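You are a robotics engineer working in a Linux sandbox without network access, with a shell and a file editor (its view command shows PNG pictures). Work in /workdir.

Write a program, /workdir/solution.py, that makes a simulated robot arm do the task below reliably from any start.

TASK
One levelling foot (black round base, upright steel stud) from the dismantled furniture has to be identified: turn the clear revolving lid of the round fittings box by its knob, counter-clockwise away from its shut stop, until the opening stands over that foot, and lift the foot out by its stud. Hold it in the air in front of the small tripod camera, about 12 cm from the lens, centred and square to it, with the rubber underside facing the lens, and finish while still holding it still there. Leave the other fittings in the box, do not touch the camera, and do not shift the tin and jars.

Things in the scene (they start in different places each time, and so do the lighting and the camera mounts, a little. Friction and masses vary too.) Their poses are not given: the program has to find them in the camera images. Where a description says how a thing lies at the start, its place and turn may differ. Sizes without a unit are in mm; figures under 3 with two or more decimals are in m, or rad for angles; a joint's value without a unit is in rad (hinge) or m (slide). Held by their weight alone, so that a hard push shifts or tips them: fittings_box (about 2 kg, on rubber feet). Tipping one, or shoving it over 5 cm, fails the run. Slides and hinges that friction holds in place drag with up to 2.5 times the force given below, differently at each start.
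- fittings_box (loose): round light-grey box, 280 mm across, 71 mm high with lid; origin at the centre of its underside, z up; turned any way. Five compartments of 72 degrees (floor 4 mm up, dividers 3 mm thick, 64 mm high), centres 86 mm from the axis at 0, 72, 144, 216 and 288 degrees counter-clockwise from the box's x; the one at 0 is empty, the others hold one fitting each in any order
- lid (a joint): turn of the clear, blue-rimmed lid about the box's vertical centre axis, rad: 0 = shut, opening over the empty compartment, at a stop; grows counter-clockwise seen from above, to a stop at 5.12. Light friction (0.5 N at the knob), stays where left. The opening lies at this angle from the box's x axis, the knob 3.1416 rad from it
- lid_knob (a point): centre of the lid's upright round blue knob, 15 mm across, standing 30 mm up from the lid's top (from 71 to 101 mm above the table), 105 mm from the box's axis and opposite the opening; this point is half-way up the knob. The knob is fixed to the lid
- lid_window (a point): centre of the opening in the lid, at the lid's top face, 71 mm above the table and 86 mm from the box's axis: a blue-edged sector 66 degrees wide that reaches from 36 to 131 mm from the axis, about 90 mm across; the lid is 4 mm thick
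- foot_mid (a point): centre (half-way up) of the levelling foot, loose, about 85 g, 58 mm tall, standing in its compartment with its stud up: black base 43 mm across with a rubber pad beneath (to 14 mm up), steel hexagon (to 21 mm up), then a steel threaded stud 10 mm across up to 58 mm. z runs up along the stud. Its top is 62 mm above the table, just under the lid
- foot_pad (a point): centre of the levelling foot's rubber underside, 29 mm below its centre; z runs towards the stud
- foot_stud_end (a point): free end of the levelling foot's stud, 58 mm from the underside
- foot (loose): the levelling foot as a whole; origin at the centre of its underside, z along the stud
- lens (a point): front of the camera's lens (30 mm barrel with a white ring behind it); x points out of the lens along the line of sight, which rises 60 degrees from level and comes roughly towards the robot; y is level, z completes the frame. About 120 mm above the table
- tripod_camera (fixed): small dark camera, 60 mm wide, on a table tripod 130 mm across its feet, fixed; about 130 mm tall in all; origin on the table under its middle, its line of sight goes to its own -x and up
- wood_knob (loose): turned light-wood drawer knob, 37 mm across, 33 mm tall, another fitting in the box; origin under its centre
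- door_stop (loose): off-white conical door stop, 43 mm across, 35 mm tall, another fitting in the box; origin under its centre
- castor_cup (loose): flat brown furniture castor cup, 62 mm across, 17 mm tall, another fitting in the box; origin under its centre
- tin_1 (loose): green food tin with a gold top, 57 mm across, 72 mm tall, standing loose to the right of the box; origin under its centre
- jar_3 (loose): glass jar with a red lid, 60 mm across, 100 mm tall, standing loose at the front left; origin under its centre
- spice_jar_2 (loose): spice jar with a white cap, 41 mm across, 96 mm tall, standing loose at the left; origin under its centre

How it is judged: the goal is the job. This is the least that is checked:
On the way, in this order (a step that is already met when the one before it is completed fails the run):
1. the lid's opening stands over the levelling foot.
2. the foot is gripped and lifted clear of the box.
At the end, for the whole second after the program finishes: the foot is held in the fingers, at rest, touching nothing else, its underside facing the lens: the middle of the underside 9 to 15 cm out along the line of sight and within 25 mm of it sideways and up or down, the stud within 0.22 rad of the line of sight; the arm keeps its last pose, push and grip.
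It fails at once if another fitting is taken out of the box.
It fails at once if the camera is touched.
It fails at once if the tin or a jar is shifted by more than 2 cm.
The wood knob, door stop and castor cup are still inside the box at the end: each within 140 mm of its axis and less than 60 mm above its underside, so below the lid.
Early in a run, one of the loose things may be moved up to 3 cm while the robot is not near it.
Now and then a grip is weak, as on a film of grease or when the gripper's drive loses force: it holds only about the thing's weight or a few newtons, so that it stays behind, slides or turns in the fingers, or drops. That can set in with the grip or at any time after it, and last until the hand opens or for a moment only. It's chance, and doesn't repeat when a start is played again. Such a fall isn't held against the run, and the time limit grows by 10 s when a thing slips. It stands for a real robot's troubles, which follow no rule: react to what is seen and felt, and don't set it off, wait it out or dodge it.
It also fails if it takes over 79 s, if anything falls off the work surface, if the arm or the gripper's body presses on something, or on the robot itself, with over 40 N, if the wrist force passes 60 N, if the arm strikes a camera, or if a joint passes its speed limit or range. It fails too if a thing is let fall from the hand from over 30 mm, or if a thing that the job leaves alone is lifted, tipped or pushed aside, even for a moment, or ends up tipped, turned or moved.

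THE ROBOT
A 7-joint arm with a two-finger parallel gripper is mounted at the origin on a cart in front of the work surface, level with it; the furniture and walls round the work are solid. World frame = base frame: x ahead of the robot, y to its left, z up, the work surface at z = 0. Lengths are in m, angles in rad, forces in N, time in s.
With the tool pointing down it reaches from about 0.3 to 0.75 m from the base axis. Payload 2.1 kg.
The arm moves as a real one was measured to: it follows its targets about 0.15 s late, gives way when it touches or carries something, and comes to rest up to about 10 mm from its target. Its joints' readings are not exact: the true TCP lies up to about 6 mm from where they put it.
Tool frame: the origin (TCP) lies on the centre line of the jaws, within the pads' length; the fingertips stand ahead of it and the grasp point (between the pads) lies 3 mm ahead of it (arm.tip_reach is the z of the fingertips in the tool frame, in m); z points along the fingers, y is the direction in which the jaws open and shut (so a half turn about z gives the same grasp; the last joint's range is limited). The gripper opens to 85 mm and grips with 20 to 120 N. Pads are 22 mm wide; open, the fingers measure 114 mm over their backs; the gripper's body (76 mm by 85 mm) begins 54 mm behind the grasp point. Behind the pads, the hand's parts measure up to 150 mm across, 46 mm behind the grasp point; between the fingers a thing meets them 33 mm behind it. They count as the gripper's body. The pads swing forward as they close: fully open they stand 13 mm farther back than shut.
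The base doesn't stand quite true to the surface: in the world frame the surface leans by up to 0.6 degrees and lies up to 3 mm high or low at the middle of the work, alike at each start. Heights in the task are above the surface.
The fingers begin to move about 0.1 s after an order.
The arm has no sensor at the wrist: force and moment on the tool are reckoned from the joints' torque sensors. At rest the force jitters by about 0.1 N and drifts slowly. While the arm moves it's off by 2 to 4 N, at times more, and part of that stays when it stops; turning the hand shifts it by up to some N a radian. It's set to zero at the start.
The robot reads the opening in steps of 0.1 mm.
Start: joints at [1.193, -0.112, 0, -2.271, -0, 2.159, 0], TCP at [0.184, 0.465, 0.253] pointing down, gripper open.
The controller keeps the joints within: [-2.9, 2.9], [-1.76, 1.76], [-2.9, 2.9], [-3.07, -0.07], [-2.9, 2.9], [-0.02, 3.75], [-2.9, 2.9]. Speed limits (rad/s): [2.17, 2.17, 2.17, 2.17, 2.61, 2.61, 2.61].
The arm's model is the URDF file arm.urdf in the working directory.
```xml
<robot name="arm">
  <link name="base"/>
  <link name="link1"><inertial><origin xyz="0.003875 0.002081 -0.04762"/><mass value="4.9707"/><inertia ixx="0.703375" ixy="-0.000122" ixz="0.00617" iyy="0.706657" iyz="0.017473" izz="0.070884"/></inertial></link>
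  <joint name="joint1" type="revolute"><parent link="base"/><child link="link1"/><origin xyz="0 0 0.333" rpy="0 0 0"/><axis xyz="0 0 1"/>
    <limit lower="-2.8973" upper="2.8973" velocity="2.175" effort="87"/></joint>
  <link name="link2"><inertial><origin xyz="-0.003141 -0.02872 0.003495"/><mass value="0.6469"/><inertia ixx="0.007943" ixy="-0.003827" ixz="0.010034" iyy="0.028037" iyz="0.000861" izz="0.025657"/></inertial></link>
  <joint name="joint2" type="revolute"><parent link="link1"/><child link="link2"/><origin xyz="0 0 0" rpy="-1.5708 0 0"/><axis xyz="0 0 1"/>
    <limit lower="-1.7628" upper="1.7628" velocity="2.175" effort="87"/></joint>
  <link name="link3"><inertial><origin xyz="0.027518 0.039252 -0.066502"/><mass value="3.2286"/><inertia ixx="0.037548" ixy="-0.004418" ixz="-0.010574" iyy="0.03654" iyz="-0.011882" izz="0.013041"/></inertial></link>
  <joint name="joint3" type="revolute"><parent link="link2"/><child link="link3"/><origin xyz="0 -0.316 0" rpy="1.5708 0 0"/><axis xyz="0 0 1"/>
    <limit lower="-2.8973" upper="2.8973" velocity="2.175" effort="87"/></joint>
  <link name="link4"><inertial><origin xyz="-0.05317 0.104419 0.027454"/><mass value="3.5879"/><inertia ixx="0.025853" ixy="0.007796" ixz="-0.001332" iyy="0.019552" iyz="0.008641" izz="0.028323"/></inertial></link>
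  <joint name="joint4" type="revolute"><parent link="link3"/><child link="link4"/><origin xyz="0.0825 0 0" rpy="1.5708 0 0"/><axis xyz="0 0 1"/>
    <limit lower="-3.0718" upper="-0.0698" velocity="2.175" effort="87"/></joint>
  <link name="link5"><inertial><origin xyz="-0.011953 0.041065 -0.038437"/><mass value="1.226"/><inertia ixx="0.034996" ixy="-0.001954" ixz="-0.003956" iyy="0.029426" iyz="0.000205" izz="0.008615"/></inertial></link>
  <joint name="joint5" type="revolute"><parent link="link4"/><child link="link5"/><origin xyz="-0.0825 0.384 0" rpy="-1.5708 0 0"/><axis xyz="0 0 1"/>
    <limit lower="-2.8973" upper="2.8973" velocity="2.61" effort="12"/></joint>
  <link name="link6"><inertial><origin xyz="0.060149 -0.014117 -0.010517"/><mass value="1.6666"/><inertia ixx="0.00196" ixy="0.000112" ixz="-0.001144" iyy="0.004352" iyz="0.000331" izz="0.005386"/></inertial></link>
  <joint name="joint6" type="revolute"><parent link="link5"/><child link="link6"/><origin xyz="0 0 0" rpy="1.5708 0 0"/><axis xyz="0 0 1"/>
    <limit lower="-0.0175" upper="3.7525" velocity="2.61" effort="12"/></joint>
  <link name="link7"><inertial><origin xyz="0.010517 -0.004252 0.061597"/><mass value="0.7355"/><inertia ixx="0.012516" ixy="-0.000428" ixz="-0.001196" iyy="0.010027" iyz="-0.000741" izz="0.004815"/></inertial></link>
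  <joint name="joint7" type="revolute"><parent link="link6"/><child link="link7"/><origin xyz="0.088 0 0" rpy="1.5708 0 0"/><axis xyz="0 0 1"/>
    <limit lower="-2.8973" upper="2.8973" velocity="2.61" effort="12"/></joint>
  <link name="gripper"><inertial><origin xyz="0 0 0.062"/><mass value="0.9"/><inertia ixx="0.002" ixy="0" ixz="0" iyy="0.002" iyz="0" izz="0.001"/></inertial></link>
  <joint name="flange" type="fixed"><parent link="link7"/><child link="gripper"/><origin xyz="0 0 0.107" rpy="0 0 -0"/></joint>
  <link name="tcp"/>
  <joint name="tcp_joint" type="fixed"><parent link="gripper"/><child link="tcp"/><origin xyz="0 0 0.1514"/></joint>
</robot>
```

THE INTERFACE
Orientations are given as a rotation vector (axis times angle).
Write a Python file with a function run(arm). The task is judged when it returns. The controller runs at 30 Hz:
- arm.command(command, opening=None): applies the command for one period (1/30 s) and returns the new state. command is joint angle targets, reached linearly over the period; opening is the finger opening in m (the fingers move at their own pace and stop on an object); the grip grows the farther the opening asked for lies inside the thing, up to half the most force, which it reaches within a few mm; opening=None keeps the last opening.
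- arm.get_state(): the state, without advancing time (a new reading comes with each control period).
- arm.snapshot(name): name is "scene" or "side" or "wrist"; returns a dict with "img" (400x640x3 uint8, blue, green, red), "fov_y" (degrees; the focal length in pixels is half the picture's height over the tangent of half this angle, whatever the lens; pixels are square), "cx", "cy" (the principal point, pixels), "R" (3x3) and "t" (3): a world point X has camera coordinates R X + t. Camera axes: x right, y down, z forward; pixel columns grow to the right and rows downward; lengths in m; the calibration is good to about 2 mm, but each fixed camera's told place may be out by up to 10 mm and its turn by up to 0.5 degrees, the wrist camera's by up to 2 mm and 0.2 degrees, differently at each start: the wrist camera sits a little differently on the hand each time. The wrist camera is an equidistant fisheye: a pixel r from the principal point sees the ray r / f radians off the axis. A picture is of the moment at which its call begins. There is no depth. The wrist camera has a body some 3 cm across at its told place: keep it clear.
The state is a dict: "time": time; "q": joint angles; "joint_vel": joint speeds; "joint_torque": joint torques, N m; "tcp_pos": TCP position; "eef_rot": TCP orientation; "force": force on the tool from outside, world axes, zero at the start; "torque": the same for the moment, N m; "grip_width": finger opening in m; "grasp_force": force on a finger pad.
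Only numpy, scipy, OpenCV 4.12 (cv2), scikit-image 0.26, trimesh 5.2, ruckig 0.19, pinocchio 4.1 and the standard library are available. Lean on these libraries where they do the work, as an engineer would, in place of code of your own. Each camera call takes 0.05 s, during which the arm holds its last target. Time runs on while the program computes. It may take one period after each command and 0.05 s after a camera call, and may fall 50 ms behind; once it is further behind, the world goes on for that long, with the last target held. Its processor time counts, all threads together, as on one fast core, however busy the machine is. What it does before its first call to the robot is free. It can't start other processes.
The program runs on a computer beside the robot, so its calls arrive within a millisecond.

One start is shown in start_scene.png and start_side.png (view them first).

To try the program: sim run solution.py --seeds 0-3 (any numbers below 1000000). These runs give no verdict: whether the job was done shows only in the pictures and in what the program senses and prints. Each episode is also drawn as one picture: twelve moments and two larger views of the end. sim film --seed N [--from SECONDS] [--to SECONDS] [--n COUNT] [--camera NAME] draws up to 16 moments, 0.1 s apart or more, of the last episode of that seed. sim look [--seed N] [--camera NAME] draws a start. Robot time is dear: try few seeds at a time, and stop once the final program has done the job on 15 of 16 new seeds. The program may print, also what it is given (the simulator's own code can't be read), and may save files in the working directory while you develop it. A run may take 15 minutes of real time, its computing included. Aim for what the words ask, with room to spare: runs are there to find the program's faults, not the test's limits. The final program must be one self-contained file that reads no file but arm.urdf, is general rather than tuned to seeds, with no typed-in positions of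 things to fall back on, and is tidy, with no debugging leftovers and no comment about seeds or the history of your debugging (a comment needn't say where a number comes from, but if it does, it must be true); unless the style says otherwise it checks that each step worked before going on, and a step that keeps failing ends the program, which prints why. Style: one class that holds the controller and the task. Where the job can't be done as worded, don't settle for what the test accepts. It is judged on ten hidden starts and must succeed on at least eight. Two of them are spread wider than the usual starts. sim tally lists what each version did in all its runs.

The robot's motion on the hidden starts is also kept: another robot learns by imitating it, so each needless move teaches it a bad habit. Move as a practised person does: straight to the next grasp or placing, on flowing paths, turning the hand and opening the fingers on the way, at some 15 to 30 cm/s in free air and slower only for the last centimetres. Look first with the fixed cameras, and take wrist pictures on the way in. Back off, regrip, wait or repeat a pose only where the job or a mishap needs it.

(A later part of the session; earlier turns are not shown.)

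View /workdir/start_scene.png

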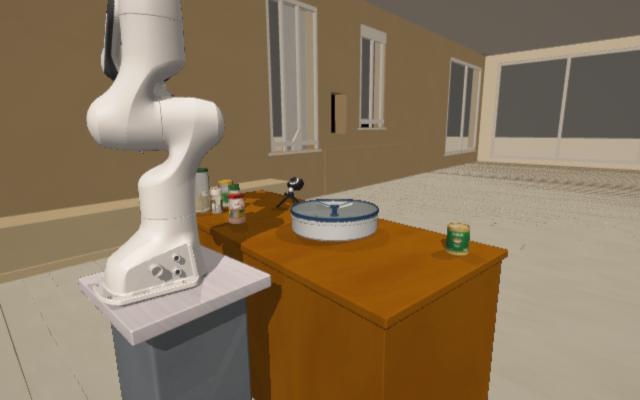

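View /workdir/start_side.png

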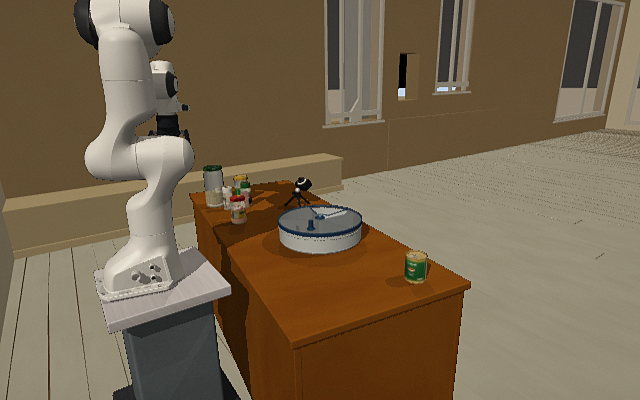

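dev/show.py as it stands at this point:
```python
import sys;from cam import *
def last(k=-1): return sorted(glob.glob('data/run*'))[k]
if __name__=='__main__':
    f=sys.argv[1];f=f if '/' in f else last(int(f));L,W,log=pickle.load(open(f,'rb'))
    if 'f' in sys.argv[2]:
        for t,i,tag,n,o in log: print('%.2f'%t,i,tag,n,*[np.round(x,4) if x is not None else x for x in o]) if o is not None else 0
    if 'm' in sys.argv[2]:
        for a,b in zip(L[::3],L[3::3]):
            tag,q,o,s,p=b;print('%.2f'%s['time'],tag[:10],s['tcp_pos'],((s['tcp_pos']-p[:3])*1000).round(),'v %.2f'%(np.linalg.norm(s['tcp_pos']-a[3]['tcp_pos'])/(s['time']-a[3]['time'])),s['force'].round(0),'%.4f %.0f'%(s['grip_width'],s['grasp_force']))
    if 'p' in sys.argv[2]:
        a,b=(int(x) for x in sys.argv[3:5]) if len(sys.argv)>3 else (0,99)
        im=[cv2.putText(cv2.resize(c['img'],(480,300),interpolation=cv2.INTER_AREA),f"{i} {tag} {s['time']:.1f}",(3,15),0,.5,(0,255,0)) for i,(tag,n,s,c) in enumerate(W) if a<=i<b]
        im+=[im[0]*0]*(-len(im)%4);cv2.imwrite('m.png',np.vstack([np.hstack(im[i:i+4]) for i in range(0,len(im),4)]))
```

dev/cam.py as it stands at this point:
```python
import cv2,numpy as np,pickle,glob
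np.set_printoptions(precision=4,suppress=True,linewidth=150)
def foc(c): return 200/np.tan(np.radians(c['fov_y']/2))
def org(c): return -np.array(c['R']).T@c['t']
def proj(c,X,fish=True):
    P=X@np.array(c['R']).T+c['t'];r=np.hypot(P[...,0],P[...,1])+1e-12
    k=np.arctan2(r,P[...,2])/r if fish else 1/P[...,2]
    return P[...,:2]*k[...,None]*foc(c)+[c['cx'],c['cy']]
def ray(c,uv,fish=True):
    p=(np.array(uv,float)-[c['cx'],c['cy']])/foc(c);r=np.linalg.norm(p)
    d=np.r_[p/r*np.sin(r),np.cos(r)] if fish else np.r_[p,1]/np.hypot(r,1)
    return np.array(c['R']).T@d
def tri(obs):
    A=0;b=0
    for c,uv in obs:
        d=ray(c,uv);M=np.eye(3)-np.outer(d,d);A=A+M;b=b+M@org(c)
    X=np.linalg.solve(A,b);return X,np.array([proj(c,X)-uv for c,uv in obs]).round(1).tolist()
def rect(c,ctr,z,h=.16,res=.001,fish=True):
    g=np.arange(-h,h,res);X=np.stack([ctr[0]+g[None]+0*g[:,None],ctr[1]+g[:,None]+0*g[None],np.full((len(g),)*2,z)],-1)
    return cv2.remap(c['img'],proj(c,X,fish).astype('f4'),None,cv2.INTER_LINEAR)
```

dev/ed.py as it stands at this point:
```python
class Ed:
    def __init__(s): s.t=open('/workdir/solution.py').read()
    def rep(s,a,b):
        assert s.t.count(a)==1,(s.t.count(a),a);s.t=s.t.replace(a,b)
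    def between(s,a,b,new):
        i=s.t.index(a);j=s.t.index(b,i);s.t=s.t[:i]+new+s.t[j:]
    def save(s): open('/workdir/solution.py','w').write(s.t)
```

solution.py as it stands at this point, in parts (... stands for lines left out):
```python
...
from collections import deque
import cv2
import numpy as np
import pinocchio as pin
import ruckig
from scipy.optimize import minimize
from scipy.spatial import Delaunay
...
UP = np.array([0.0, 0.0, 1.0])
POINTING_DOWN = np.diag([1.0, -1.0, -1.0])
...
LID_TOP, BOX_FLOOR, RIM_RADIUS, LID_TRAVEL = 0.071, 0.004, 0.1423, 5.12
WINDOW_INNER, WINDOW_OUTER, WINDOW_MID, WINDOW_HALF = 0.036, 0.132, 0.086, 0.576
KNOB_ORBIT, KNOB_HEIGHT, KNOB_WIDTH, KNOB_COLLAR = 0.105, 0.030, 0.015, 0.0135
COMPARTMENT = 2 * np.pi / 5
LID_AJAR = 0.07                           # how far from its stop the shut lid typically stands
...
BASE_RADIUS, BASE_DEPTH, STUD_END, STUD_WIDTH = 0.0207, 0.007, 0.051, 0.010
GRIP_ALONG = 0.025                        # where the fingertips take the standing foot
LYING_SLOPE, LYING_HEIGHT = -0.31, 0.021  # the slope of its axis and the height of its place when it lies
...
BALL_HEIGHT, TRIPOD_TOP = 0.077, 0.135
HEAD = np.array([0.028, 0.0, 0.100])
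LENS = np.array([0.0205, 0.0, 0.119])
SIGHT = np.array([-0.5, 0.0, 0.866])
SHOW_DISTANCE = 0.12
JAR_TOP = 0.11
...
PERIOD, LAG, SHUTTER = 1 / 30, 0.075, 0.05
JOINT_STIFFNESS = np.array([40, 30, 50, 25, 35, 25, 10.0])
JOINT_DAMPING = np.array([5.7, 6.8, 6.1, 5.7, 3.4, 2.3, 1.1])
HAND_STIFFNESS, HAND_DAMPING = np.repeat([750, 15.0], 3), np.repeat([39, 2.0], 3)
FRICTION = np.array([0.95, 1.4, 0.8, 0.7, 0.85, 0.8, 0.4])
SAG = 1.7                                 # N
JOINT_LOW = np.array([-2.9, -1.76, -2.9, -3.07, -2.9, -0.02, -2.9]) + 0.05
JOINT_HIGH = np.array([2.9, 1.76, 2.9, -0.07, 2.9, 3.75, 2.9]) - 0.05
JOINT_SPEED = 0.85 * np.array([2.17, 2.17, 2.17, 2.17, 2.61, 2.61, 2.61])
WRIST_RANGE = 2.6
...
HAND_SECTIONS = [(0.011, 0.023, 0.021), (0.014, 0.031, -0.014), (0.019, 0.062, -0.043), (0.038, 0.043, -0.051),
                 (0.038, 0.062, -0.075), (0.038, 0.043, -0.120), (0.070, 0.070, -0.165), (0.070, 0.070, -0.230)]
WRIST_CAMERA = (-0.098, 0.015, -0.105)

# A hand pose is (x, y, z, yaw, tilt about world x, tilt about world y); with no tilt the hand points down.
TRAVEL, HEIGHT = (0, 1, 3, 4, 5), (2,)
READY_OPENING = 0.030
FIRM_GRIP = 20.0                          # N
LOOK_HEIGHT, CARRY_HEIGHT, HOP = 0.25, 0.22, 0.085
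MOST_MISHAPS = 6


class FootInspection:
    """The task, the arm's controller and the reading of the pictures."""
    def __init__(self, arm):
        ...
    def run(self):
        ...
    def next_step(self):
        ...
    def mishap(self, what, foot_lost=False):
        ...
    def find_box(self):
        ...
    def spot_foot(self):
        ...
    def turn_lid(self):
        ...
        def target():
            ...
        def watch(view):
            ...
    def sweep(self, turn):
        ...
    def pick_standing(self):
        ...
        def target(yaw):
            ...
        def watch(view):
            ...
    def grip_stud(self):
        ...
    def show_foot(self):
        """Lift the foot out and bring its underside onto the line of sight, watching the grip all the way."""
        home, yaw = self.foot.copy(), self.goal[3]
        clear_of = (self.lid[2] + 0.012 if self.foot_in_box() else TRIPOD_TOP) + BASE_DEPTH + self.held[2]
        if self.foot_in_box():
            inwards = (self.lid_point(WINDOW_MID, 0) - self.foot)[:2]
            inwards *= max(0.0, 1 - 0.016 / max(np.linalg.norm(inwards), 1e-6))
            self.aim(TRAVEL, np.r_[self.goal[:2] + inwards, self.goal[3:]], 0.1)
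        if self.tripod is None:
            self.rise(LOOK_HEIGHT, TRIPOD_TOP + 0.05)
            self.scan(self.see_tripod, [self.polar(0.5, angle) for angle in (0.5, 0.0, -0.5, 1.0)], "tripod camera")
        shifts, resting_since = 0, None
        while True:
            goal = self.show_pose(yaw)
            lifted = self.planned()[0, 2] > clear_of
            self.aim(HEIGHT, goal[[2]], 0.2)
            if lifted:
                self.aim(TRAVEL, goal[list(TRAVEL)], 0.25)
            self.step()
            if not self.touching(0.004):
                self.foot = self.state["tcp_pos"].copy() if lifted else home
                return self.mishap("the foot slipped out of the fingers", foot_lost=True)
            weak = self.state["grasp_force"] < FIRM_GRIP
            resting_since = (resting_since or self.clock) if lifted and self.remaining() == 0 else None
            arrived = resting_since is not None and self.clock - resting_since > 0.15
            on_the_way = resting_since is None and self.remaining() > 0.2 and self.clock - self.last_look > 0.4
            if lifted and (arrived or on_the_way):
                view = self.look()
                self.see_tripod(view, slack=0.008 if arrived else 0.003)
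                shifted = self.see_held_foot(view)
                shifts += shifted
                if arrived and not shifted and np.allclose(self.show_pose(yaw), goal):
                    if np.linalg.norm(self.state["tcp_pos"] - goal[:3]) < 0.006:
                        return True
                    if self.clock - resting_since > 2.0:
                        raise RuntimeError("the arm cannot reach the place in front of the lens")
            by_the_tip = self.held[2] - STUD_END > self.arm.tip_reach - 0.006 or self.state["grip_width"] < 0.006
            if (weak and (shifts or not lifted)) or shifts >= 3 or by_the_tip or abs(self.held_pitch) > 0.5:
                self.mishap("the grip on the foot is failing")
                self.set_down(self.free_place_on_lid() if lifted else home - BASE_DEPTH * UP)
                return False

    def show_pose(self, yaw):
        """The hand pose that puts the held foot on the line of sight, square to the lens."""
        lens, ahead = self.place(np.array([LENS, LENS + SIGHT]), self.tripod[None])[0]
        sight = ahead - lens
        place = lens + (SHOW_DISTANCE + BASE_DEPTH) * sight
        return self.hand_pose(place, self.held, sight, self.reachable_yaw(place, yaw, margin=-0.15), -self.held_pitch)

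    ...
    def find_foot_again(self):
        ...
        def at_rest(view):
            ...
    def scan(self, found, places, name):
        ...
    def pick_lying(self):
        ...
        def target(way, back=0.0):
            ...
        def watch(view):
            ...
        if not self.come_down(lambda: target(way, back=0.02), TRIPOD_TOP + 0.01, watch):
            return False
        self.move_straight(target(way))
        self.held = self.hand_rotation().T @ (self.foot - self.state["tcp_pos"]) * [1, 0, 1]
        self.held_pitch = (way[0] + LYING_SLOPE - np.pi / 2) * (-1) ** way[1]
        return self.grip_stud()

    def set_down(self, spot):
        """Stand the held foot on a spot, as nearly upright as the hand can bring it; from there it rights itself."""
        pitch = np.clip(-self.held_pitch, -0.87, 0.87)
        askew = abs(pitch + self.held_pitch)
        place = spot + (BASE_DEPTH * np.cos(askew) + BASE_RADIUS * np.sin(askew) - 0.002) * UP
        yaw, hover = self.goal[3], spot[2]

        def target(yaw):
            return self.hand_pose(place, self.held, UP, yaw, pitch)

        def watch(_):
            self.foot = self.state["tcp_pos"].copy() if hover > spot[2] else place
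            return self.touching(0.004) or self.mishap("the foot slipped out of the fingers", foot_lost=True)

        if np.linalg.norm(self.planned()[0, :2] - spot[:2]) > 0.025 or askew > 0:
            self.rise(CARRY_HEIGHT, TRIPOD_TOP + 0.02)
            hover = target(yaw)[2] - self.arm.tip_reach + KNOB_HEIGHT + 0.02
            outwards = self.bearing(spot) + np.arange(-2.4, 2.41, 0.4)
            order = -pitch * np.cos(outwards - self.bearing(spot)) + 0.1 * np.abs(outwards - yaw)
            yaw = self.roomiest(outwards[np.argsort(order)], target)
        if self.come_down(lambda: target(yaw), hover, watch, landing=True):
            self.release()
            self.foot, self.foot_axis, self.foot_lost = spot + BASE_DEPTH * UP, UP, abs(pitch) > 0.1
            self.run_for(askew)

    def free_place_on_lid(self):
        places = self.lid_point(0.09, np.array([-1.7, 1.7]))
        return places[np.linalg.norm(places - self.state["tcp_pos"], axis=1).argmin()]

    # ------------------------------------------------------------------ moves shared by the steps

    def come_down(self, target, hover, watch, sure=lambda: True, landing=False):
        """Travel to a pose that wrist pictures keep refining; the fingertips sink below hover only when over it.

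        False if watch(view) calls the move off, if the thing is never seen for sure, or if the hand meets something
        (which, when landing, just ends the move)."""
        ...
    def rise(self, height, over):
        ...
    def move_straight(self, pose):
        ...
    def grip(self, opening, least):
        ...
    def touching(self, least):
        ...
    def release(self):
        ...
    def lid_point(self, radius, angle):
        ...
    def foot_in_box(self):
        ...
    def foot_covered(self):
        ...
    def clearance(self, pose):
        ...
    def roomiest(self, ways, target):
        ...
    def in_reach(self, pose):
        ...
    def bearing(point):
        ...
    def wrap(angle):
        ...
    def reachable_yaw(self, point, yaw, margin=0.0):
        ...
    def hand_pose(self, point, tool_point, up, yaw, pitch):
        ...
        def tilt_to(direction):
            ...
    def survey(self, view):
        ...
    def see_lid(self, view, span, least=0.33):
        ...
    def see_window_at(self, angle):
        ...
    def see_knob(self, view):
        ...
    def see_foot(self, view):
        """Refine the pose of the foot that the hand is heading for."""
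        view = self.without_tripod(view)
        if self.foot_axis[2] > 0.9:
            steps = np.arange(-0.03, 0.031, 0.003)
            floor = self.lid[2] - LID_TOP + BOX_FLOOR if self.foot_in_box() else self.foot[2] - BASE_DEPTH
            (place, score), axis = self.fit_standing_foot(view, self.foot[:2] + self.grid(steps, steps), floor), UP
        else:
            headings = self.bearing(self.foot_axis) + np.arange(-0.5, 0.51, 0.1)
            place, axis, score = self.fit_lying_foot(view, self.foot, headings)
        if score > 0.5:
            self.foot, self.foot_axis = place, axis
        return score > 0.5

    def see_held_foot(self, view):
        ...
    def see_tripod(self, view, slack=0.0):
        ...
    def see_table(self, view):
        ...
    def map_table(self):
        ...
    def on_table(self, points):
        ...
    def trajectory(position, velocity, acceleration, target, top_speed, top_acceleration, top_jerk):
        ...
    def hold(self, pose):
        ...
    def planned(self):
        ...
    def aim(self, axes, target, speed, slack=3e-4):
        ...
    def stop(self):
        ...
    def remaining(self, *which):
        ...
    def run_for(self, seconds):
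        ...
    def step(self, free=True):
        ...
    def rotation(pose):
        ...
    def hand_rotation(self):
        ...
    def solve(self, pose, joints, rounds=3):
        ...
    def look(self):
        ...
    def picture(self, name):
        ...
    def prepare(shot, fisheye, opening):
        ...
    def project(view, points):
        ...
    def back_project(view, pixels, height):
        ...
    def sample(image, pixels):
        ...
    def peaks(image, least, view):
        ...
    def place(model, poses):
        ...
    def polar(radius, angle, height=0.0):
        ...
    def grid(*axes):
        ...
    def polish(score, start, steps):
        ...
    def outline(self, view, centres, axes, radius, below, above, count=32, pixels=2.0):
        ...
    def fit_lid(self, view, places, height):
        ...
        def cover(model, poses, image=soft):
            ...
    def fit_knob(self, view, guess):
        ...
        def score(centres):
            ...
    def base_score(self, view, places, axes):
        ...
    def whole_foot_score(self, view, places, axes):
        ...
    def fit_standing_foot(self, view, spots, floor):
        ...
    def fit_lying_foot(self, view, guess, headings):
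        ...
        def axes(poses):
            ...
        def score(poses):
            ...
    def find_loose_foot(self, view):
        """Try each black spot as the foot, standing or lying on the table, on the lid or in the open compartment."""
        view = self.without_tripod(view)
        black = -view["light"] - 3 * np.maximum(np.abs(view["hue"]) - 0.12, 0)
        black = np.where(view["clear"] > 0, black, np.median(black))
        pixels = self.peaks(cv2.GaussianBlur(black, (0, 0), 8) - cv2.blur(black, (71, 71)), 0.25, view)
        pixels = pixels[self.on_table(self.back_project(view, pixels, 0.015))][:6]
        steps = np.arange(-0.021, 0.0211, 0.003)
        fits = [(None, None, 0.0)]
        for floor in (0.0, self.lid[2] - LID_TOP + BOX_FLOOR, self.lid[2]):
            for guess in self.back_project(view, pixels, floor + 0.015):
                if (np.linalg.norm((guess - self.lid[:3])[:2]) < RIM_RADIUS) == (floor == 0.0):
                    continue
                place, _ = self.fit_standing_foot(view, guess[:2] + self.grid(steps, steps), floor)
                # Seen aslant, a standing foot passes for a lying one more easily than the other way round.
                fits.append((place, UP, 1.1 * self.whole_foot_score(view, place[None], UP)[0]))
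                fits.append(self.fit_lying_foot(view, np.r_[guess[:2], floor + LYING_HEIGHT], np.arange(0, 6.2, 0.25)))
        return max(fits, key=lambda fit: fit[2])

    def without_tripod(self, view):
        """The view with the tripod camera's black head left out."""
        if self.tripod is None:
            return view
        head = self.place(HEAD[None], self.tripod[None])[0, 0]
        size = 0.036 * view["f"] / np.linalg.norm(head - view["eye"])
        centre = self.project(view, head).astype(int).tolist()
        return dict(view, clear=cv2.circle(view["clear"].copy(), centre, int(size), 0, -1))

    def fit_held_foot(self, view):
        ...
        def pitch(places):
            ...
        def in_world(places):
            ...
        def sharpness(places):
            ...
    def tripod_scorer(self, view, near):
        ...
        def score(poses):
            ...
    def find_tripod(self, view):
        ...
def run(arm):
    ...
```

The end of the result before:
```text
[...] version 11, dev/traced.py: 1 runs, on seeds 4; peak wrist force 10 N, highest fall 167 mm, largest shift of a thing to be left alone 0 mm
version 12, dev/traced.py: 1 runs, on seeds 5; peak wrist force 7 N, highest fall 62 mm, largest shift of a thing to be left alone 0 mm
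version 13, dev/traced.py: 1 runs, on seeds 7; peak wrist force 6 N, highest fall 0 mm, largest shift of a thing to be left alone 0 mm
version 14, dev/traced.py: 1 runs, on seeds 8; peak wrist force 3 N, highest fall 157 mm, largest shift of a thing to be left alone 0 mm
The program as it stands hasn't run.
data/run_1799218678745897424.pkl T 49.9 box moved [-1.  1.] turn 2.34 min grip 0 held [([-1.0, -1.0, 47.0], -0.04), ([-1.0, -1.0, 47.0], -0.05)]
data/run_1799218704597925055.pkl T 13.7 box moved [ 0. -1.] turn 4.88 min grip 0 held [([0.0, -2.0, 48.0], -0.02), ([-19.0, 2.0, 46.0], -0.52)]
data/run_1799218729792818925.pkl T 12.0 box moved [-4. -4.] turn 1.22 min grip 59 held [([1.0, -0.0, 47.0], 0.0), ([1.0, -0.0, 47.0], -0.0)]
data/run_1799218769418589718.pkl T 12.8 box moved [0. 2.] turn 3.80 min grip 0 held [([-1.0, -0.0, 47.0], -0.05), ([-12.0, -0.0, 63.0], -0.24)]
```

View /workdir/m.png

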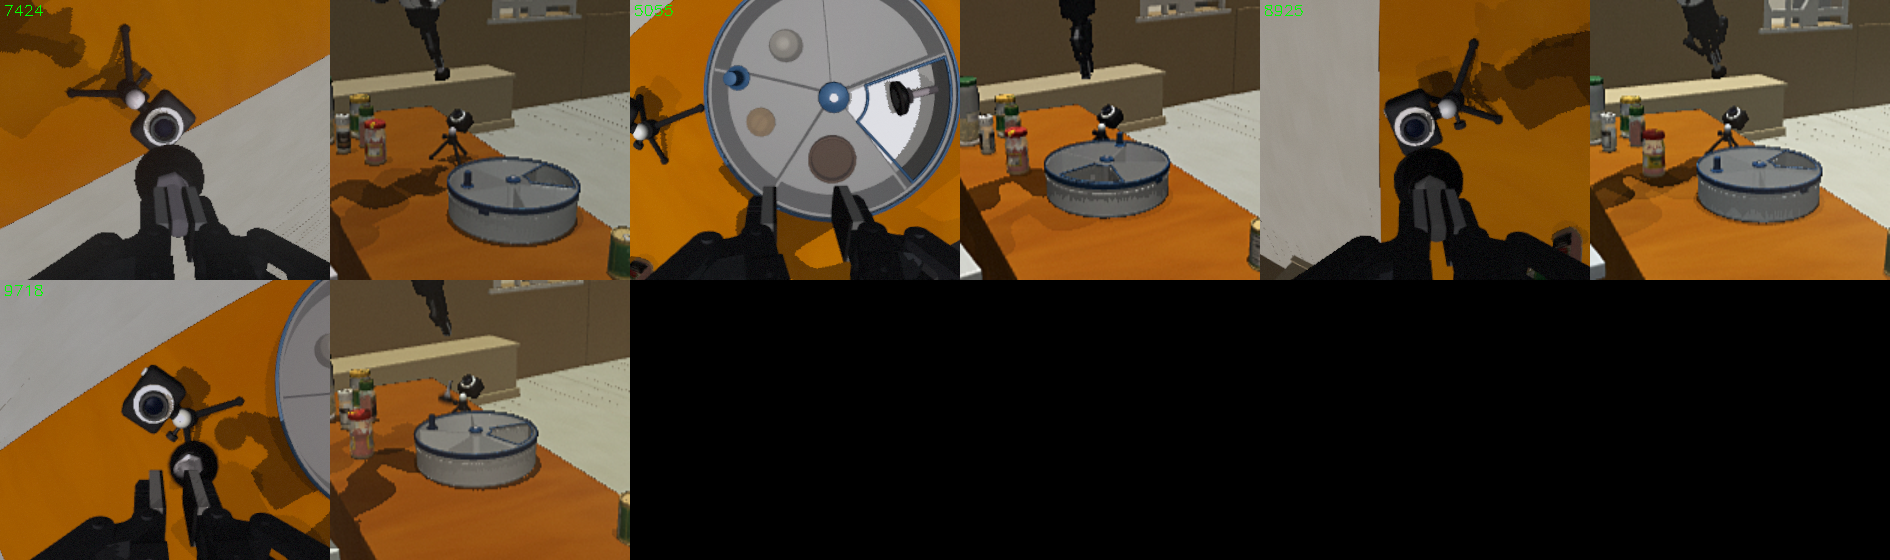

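```bash
cd /workdir; python dev/show.py -4 f | awk '$1>33 && $1<46' | grep -e loose; python - <<'E'
import pickle,glob,cv2,numpy as np
fs=sorted(glob.glob('data/run*'))
L,W,log=pickle.load(open(fs[-4],'rb'))
im=[cv2.resize(c['img'],(480,300)) for t,n,s,c in W if 34<s['time']<45][:4]
r=[]
for f in [fs[-2],fs[-3],fs[5],fs[-1]]:
    L,W,log=pickle.load(open(f,'rb'));a,b=W[0][3]['img'],W[-2][3]['img']
    r.append(cv2.resize(np.dstack([a[...,0],b[...,0],b[...,0]])[185:285,260:420],None,fx=3,fy=3,interpolation=cv2.INTER_CUBIC))
cv2.imwrite('m.png',np.vstack([np.hstack(im),np.hstack(r)]))
E
```

View /workdir/m.png

```text
36.84 42 find_foot_again find_loose_foot [0.6146 0.2487 0.021 ] [-0.9523 -0.0123 -0.3051] 0.6895
38.58 43 find_foot_again find_loose_foot [0.6355 0.2397 0.021 ] [-0.8814  0.3607 -0.3051] 0.6086
40.46 44 find_foot_again find_loose_foot [0.6301 0.2272 0.021 ] [-0.2258 -0.9252 -0.3051] 0.5899
42.81 45 find_foot_again find_loose_foot [0.6088 0.2537 0.021 ] [-0.9423 -0.1381 -0.3051] 0.6672
44.58 46 find_foot_again find_loose_foot [ 0.5662 -0.048   0.0758] [0. 0. 1.] 1.0476
```

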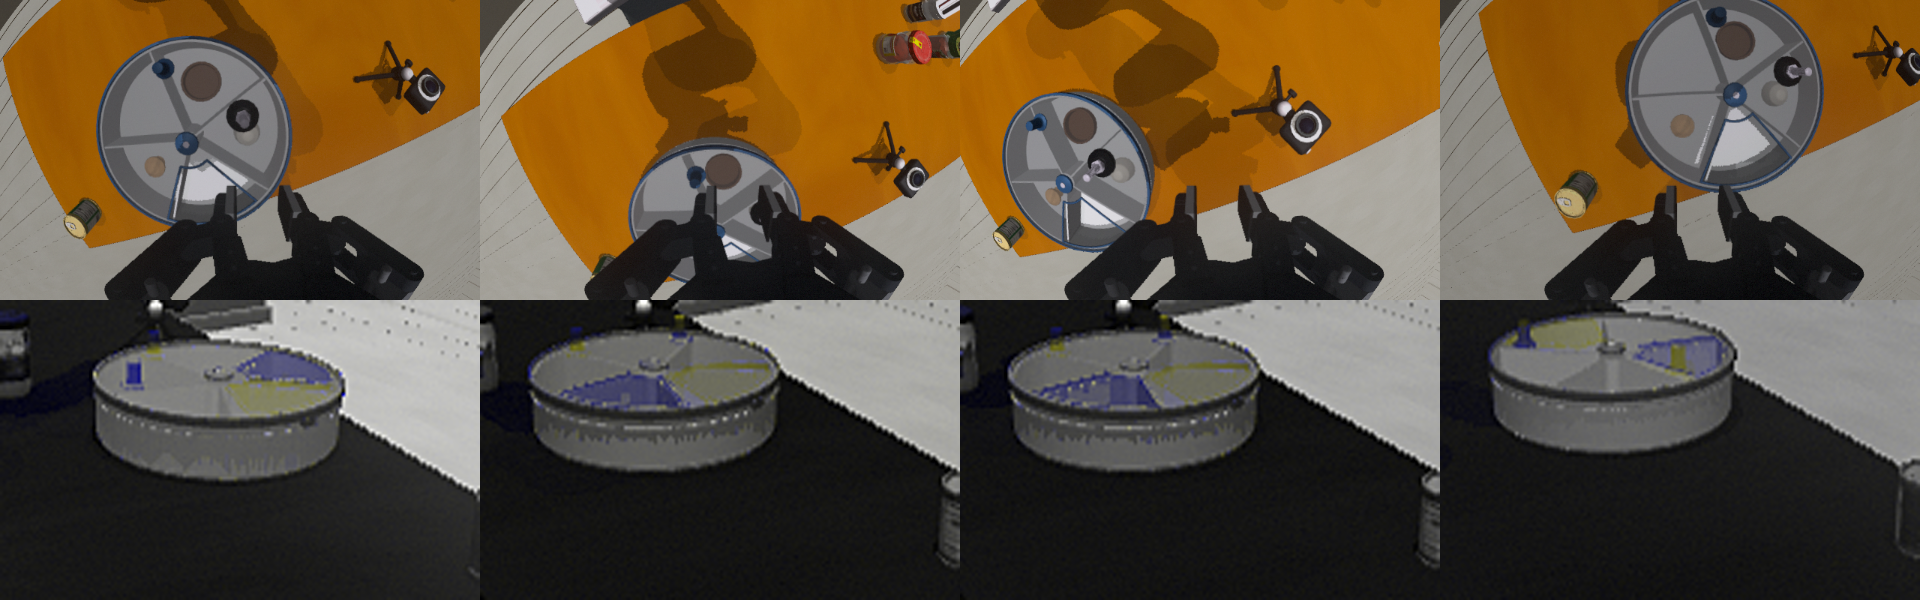

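```bash
cd /workdir; cat > dev/t12.py <<'E'
import sys;sys.path.insert(0,'.')
from cam import *
import solution as S
def load(f,upto):
    T=S.FootInspection.__new__(S.FootInspection);L,W,log=pickle.load(open(f,'rb'))
    T.lid=[o[0] for t,i,tag,n,o in log if n=='fit_lid' and o[1]>.55 and i<=upto][-1];T.tripod=[o[0] for t,i,tag,n,o in log if n=='find_tripod' and o[1]>.55][-1]
    T.cells=T.grid(np.arange(.1,.9,.01),np.arange(-.7,.7,.01),0.).reshape(80,140,3);T.times_bare,T.times_seen=np.zeros((2,80,140))
    for tag,n,s,c in W[2:upto]:T.see_table(T.prepare(c,True,s['grip_width']))
    T.map_table();return T,W
if len(sys.argv)>1:
  for f in sorted(glob.glob('data/run*'))[9:]:
    for t,i,tag,n,o in pickle.load(open(f,'rb'))[2]:
        if n=='find_loose_foot':
            T,W=load(f,i);p,a,s=T.find_loose_foot(T.prepare(W[i][3],True,W[i][2]['grip_width']));print(f[-8:],i,'%.2f>%.2f'%(o[2],s),p,a)
else:
  T,W=load(sorted(glob.glob('data/run*'))[-4],42)
  for i in(42,44):
    view=T.without_tripod(T.prepare(W[i][3],True,.03))
    black = -view["light"] - 3 * np.maximum(np.abs(view["hue"]) - 0.12, 0)
    black = np.where(view["clear"] > 0, black, np.median(black));d=cv2.GaussianBlur(black, (0, 0), 8) - cv2.blur(black, (71, 71))
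    px=T.peaks(d,.25,view);ok=T.on_table(T.back_project(view,px,.015));print(T.project(view,np.array([.566,-.046,.076])),[(p.tolist(),round(float(d[p[1],p[0]]),2)) for p in px[ok]][:25])
E
python dev/t12.py
```

```text
[321.4093 153.1326] [([118, 284], 1.68), ([530, 98], 1.12), ([141, 165], 0.8), ([144, 145], 0.79), ([147, 212], 0.75), ([212, 69], 0.65), ([218, 90], 0.64), ([378, 191], 0.63), ([488, 104], 0.61), ([259, 57], 0.61), ([318, 145], 0.57), ([349, 94], 0.55), ([519, 62], 0.42), ([292, 0], 0.4), ([333, 269], 0.4), ([254, 193], 0.36), ([193, 0], 0.3)]
[184.1064 212.2213] [([68, 307], 1.19), ([421, 140], 1.05), ([68, 210], 0.82), ([87, 155], 0.81), ([247, 215], 0.75), ([77, 252], 0.74), ([169, 133], 0.73), ([422, 99], 0.7), ([193, 212], 0.7), ([379, 148], 0.69), ([218, 161], 0.64), ([115, 299], 0.53), ([155, 318], 0.44), ([239, 274], 0.43), ([124, 12], 0.38), ([318, 90], 0.34), ([327, 166], 0.33), ([185, 0], 0.31), ([294, 193], 0.3), ([239, 0], 0.27), ([225, 95], 0.27)]
```

```bash
cd /workdir; PYTHONPATH=dev python - <<'E'
from ed import Ed
e=Ed()
e.between('        view = self.without_tripod(view)\n        black =',"        pixels = pixels[self.on_table",'''        view = self.without_tripod(view, 0.048)
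        value = np.log(view["colour"].max(2) + 10)
        black = np.clip(np.median(value) - value - 0.55, 0, 0.4) / 0.4 * view["clear"] * (1 - view["blue"])
        pixels = self.peaks(cv2.GaussianBlur(black, (0, 0), 10), 0.15, view)
''')
e.rep("def without_tripod(self, view):","def without_tripod(self, view, radius=0.036):")
e.rep("size = 0.036 *","size = radius *")
e.rep("FIRM_GRIP = 20.0","FIRM_GRIP = 30.0")
e.between("        shifts, resting_since = 0, None","    def show_pose",'''        shifts, rested = 0, 0.0
        while True:
            goal = self.show_pose(yaw)
            lifted = self.planned()[0, 2] > clear_of
            self.aim(HEIGHT, goal[[2]], 0.2)
            if lifted:
                self.aim(TRAVEL, goal[list(TRAVEL)], 0.25)
            self.step()
            rested = rested + PERIOD if lifted and self.remaining() == 0 else 0.0
            arrived, in_place = rested > 0.12, False
            if arrived or (lifted and self.remaining() > 0.25 and self.clock - self.last_look > 0.4):
                view = self.look()
                self.see_tripod(view, slack=0.008 if arrived else 0.003)
                shifts += self.see_held_foot(view)
                self.step()
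                in_place = arrived and np.linalg.norm(self.state["tcp_pos"] - self.show_pose(yaw)[:3]) < 0.005
            if not self.touching(0.004):
                self.foot = self.state["tcp_pos"].copy() if lifted else home
                return self.mishap("the foot slipped out of the fingers", foot_lost=True)
            if shifts >= 3 or not self.held_well():
                self.mishap("the grip on the foot is failing")
                self.set_down(self.free_place_on_lid() if lifted else home - BASE_DEPTH * UP)
                return False
            if in_place:
                return True
            if rested > 0.6:
                raise RuntimeError("the arm cannot reach the place in front of the lens")

    def held_well(self):
        """The grip is firm, and the foot has neither slid to the stud's very end nor swung far."""
        by_the_end = self.held[2] - STUD_END > self.arm.tip_reach - 0.006 or self.state["grip_width"] < 0.006
        return self.state["grasp_force"] > FIRM_GRIP and not by_the_end and abs(self.held_pitch) < 0.5

''')
e.between("    def set_down","    def free_place_on_lid",'''    def set_down(self, spot):
        """Stand the held foot on a spot, as nearly upright as the hand can bring it; from there it rights itself."""
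        moving = np.linalg.norm(self.planned()[0, :2] - spot[:2]) > 0.025 or self.held_pitch != 0

        def target(way):
            yaw, pitch = way
            askew = abs(pitch + self.held_pitch)
            place = spot + (BASE_DEPTH * np.cos(askew) + BASE_RADIUS * np.sin(askew) - 0.002) * UP
            return self.hand_pose(place, self.held, UP, yaw, pitch)

        def watch(_=None):
            self.foot = self.state["tcp_pos"].copy() if moving else spot
            return self.touching(0.004) or self.mishap("the foot slipped out of the fingers", foot_lost=True)

        way, hover = (self.goal[3], 0.0), spot[2]
        if moving:
            self.rise(CARRY_HEIGHT, TRIPOD_TOP + 0.02)
            if not watch():
                return
            # A leaning hand is easiest on the arm when it points away from the base.
            yaws = self.bearing(spot) + np.arange(-2.4, 2.41, 0.4)
            yaws = yaws[np.argsort(self.held_pitch * np.cos(yaws - self.bearing(spot)) + 0.1 * np.abs(yaws - way[0]))]
            leans = (1.15, 1.0, 0.87) if abs(self.held_pitch) > 1.35 else (0.87,)
            way = self.roomiest([(yaw, np.clip(-self.held_pitch, -most, most)) for most in leans for yaw in yaws], target)
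            hover = target(way)[2] - self.arm.tip_reach + KNOB_HEIGHT + 0.02
        if self.come_down(lambda: target(way), hover, watch, landing=True):
            self.release()
            self.foot, self.foot_axis, self.foot_lost = spot + BASE_DEPTH * UP, UP, way[1] != 0
            self.run_for(abs(way[1] + self.held_pitch))

''')
e.save()
E
python dev/t12.py all
```

```text
1640.pkl 19 0.88>0.94 [ 0.4869 -0.0397  0.01  ] [0. 0. 1.]
7018.pkl 19 0.93>1.03 [ 0.5509 -0.3488  0.0105] [0. 0. 1.]
5609.pkl 20 0.85>1.04 [0.3698 0.1535 0.021 ] [-0.0038 -0.9523 -0.3051]
0894.pkl 18 0.98>0.99 [ 0.4402 -0.2467  0.0089] [0. 0. 1.]
6571.pkl 20 1.01>1.01 [0.3855 0.1515 0.021 ] [-0.1356 -0.9426 -0.3051]
6571.pkl 21 1.01>1.01 [0.3685 0.1503 0.021 ] [ 0.0982 -0.9473 -0.3051]
6571.pkl 32 0.70>0.70 [ 0.5981 -0.454   0.021 ] [ 0.7237 -0.619  -0.3051]
8459.pkl 17 0.88>0.88 [0.5075 0.0774 0.021 ] [-0.3084 -0.901  -0.3051]
8459.pkl 18 0.84>0.83 [0.4862 0.0814 0.021 ] [-0.0337 -0.9517 -0.3051]
8459.pkl 28 0.58>0.53 [ 0.6176 -0.4348  0.021 ] [-0.8802  0.3637 -0.3051]
5510.pkl 16 1.03>1.03 [0.5232 0.1612 0.021 ] [-0.6333 -0.7112 -0.3051]
5510.pkl 22 1.04>1.04 [0.5221 0.1623 0.021 ] [-0.5766 -0.7579 -0.3051]
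5510.pkl 32 0.57>0.57 [ 0.6216 -0.4528  0.021 ] [ 0.9523 -0.0045 -0.3051]
7424.pkl 17 0.88>0.88 [0.5075 0.0774 0.021 ] [-0.3084 -0.901  -0.3051]
7424.pkl 18 0.86>0.86 [0.4863 0.0815 0.021 ] [-0.0226 -0.9521 -0.3051]
7424.pkl 28 0.81>0.81 [ 0.5748 -0.0461  0.0915] [ 0.8533 -0.4228 -0.3051]
7424.pkl 42 0.69>1.09 [ 0.5686 -0.0452  0.0769] [0. 0. 1.]
7424.pkl 43 0.61>0.62 [0.3835 0.4279 0.021 ] [ 0.0179 -0.9522 -0.3051]
7424.pkl 44 0.59>0.92 [ 0.5727 -0.0471  0.0794] [0. 0. 1.]
7424.pkl 45 0.67>0.90 [ 0.5639 -0.0424  0.0743] [0. 0. 1.]
7424.pkl 46 1.05>1.05 [ 0.5662 -0.048   0.0758] [0. 0. 1.]
5055.pkl 18 0.83>0.91 [ 0.4663 -0.0689  0.0232] [-0.3893 -0.8691 -0.3051]
```

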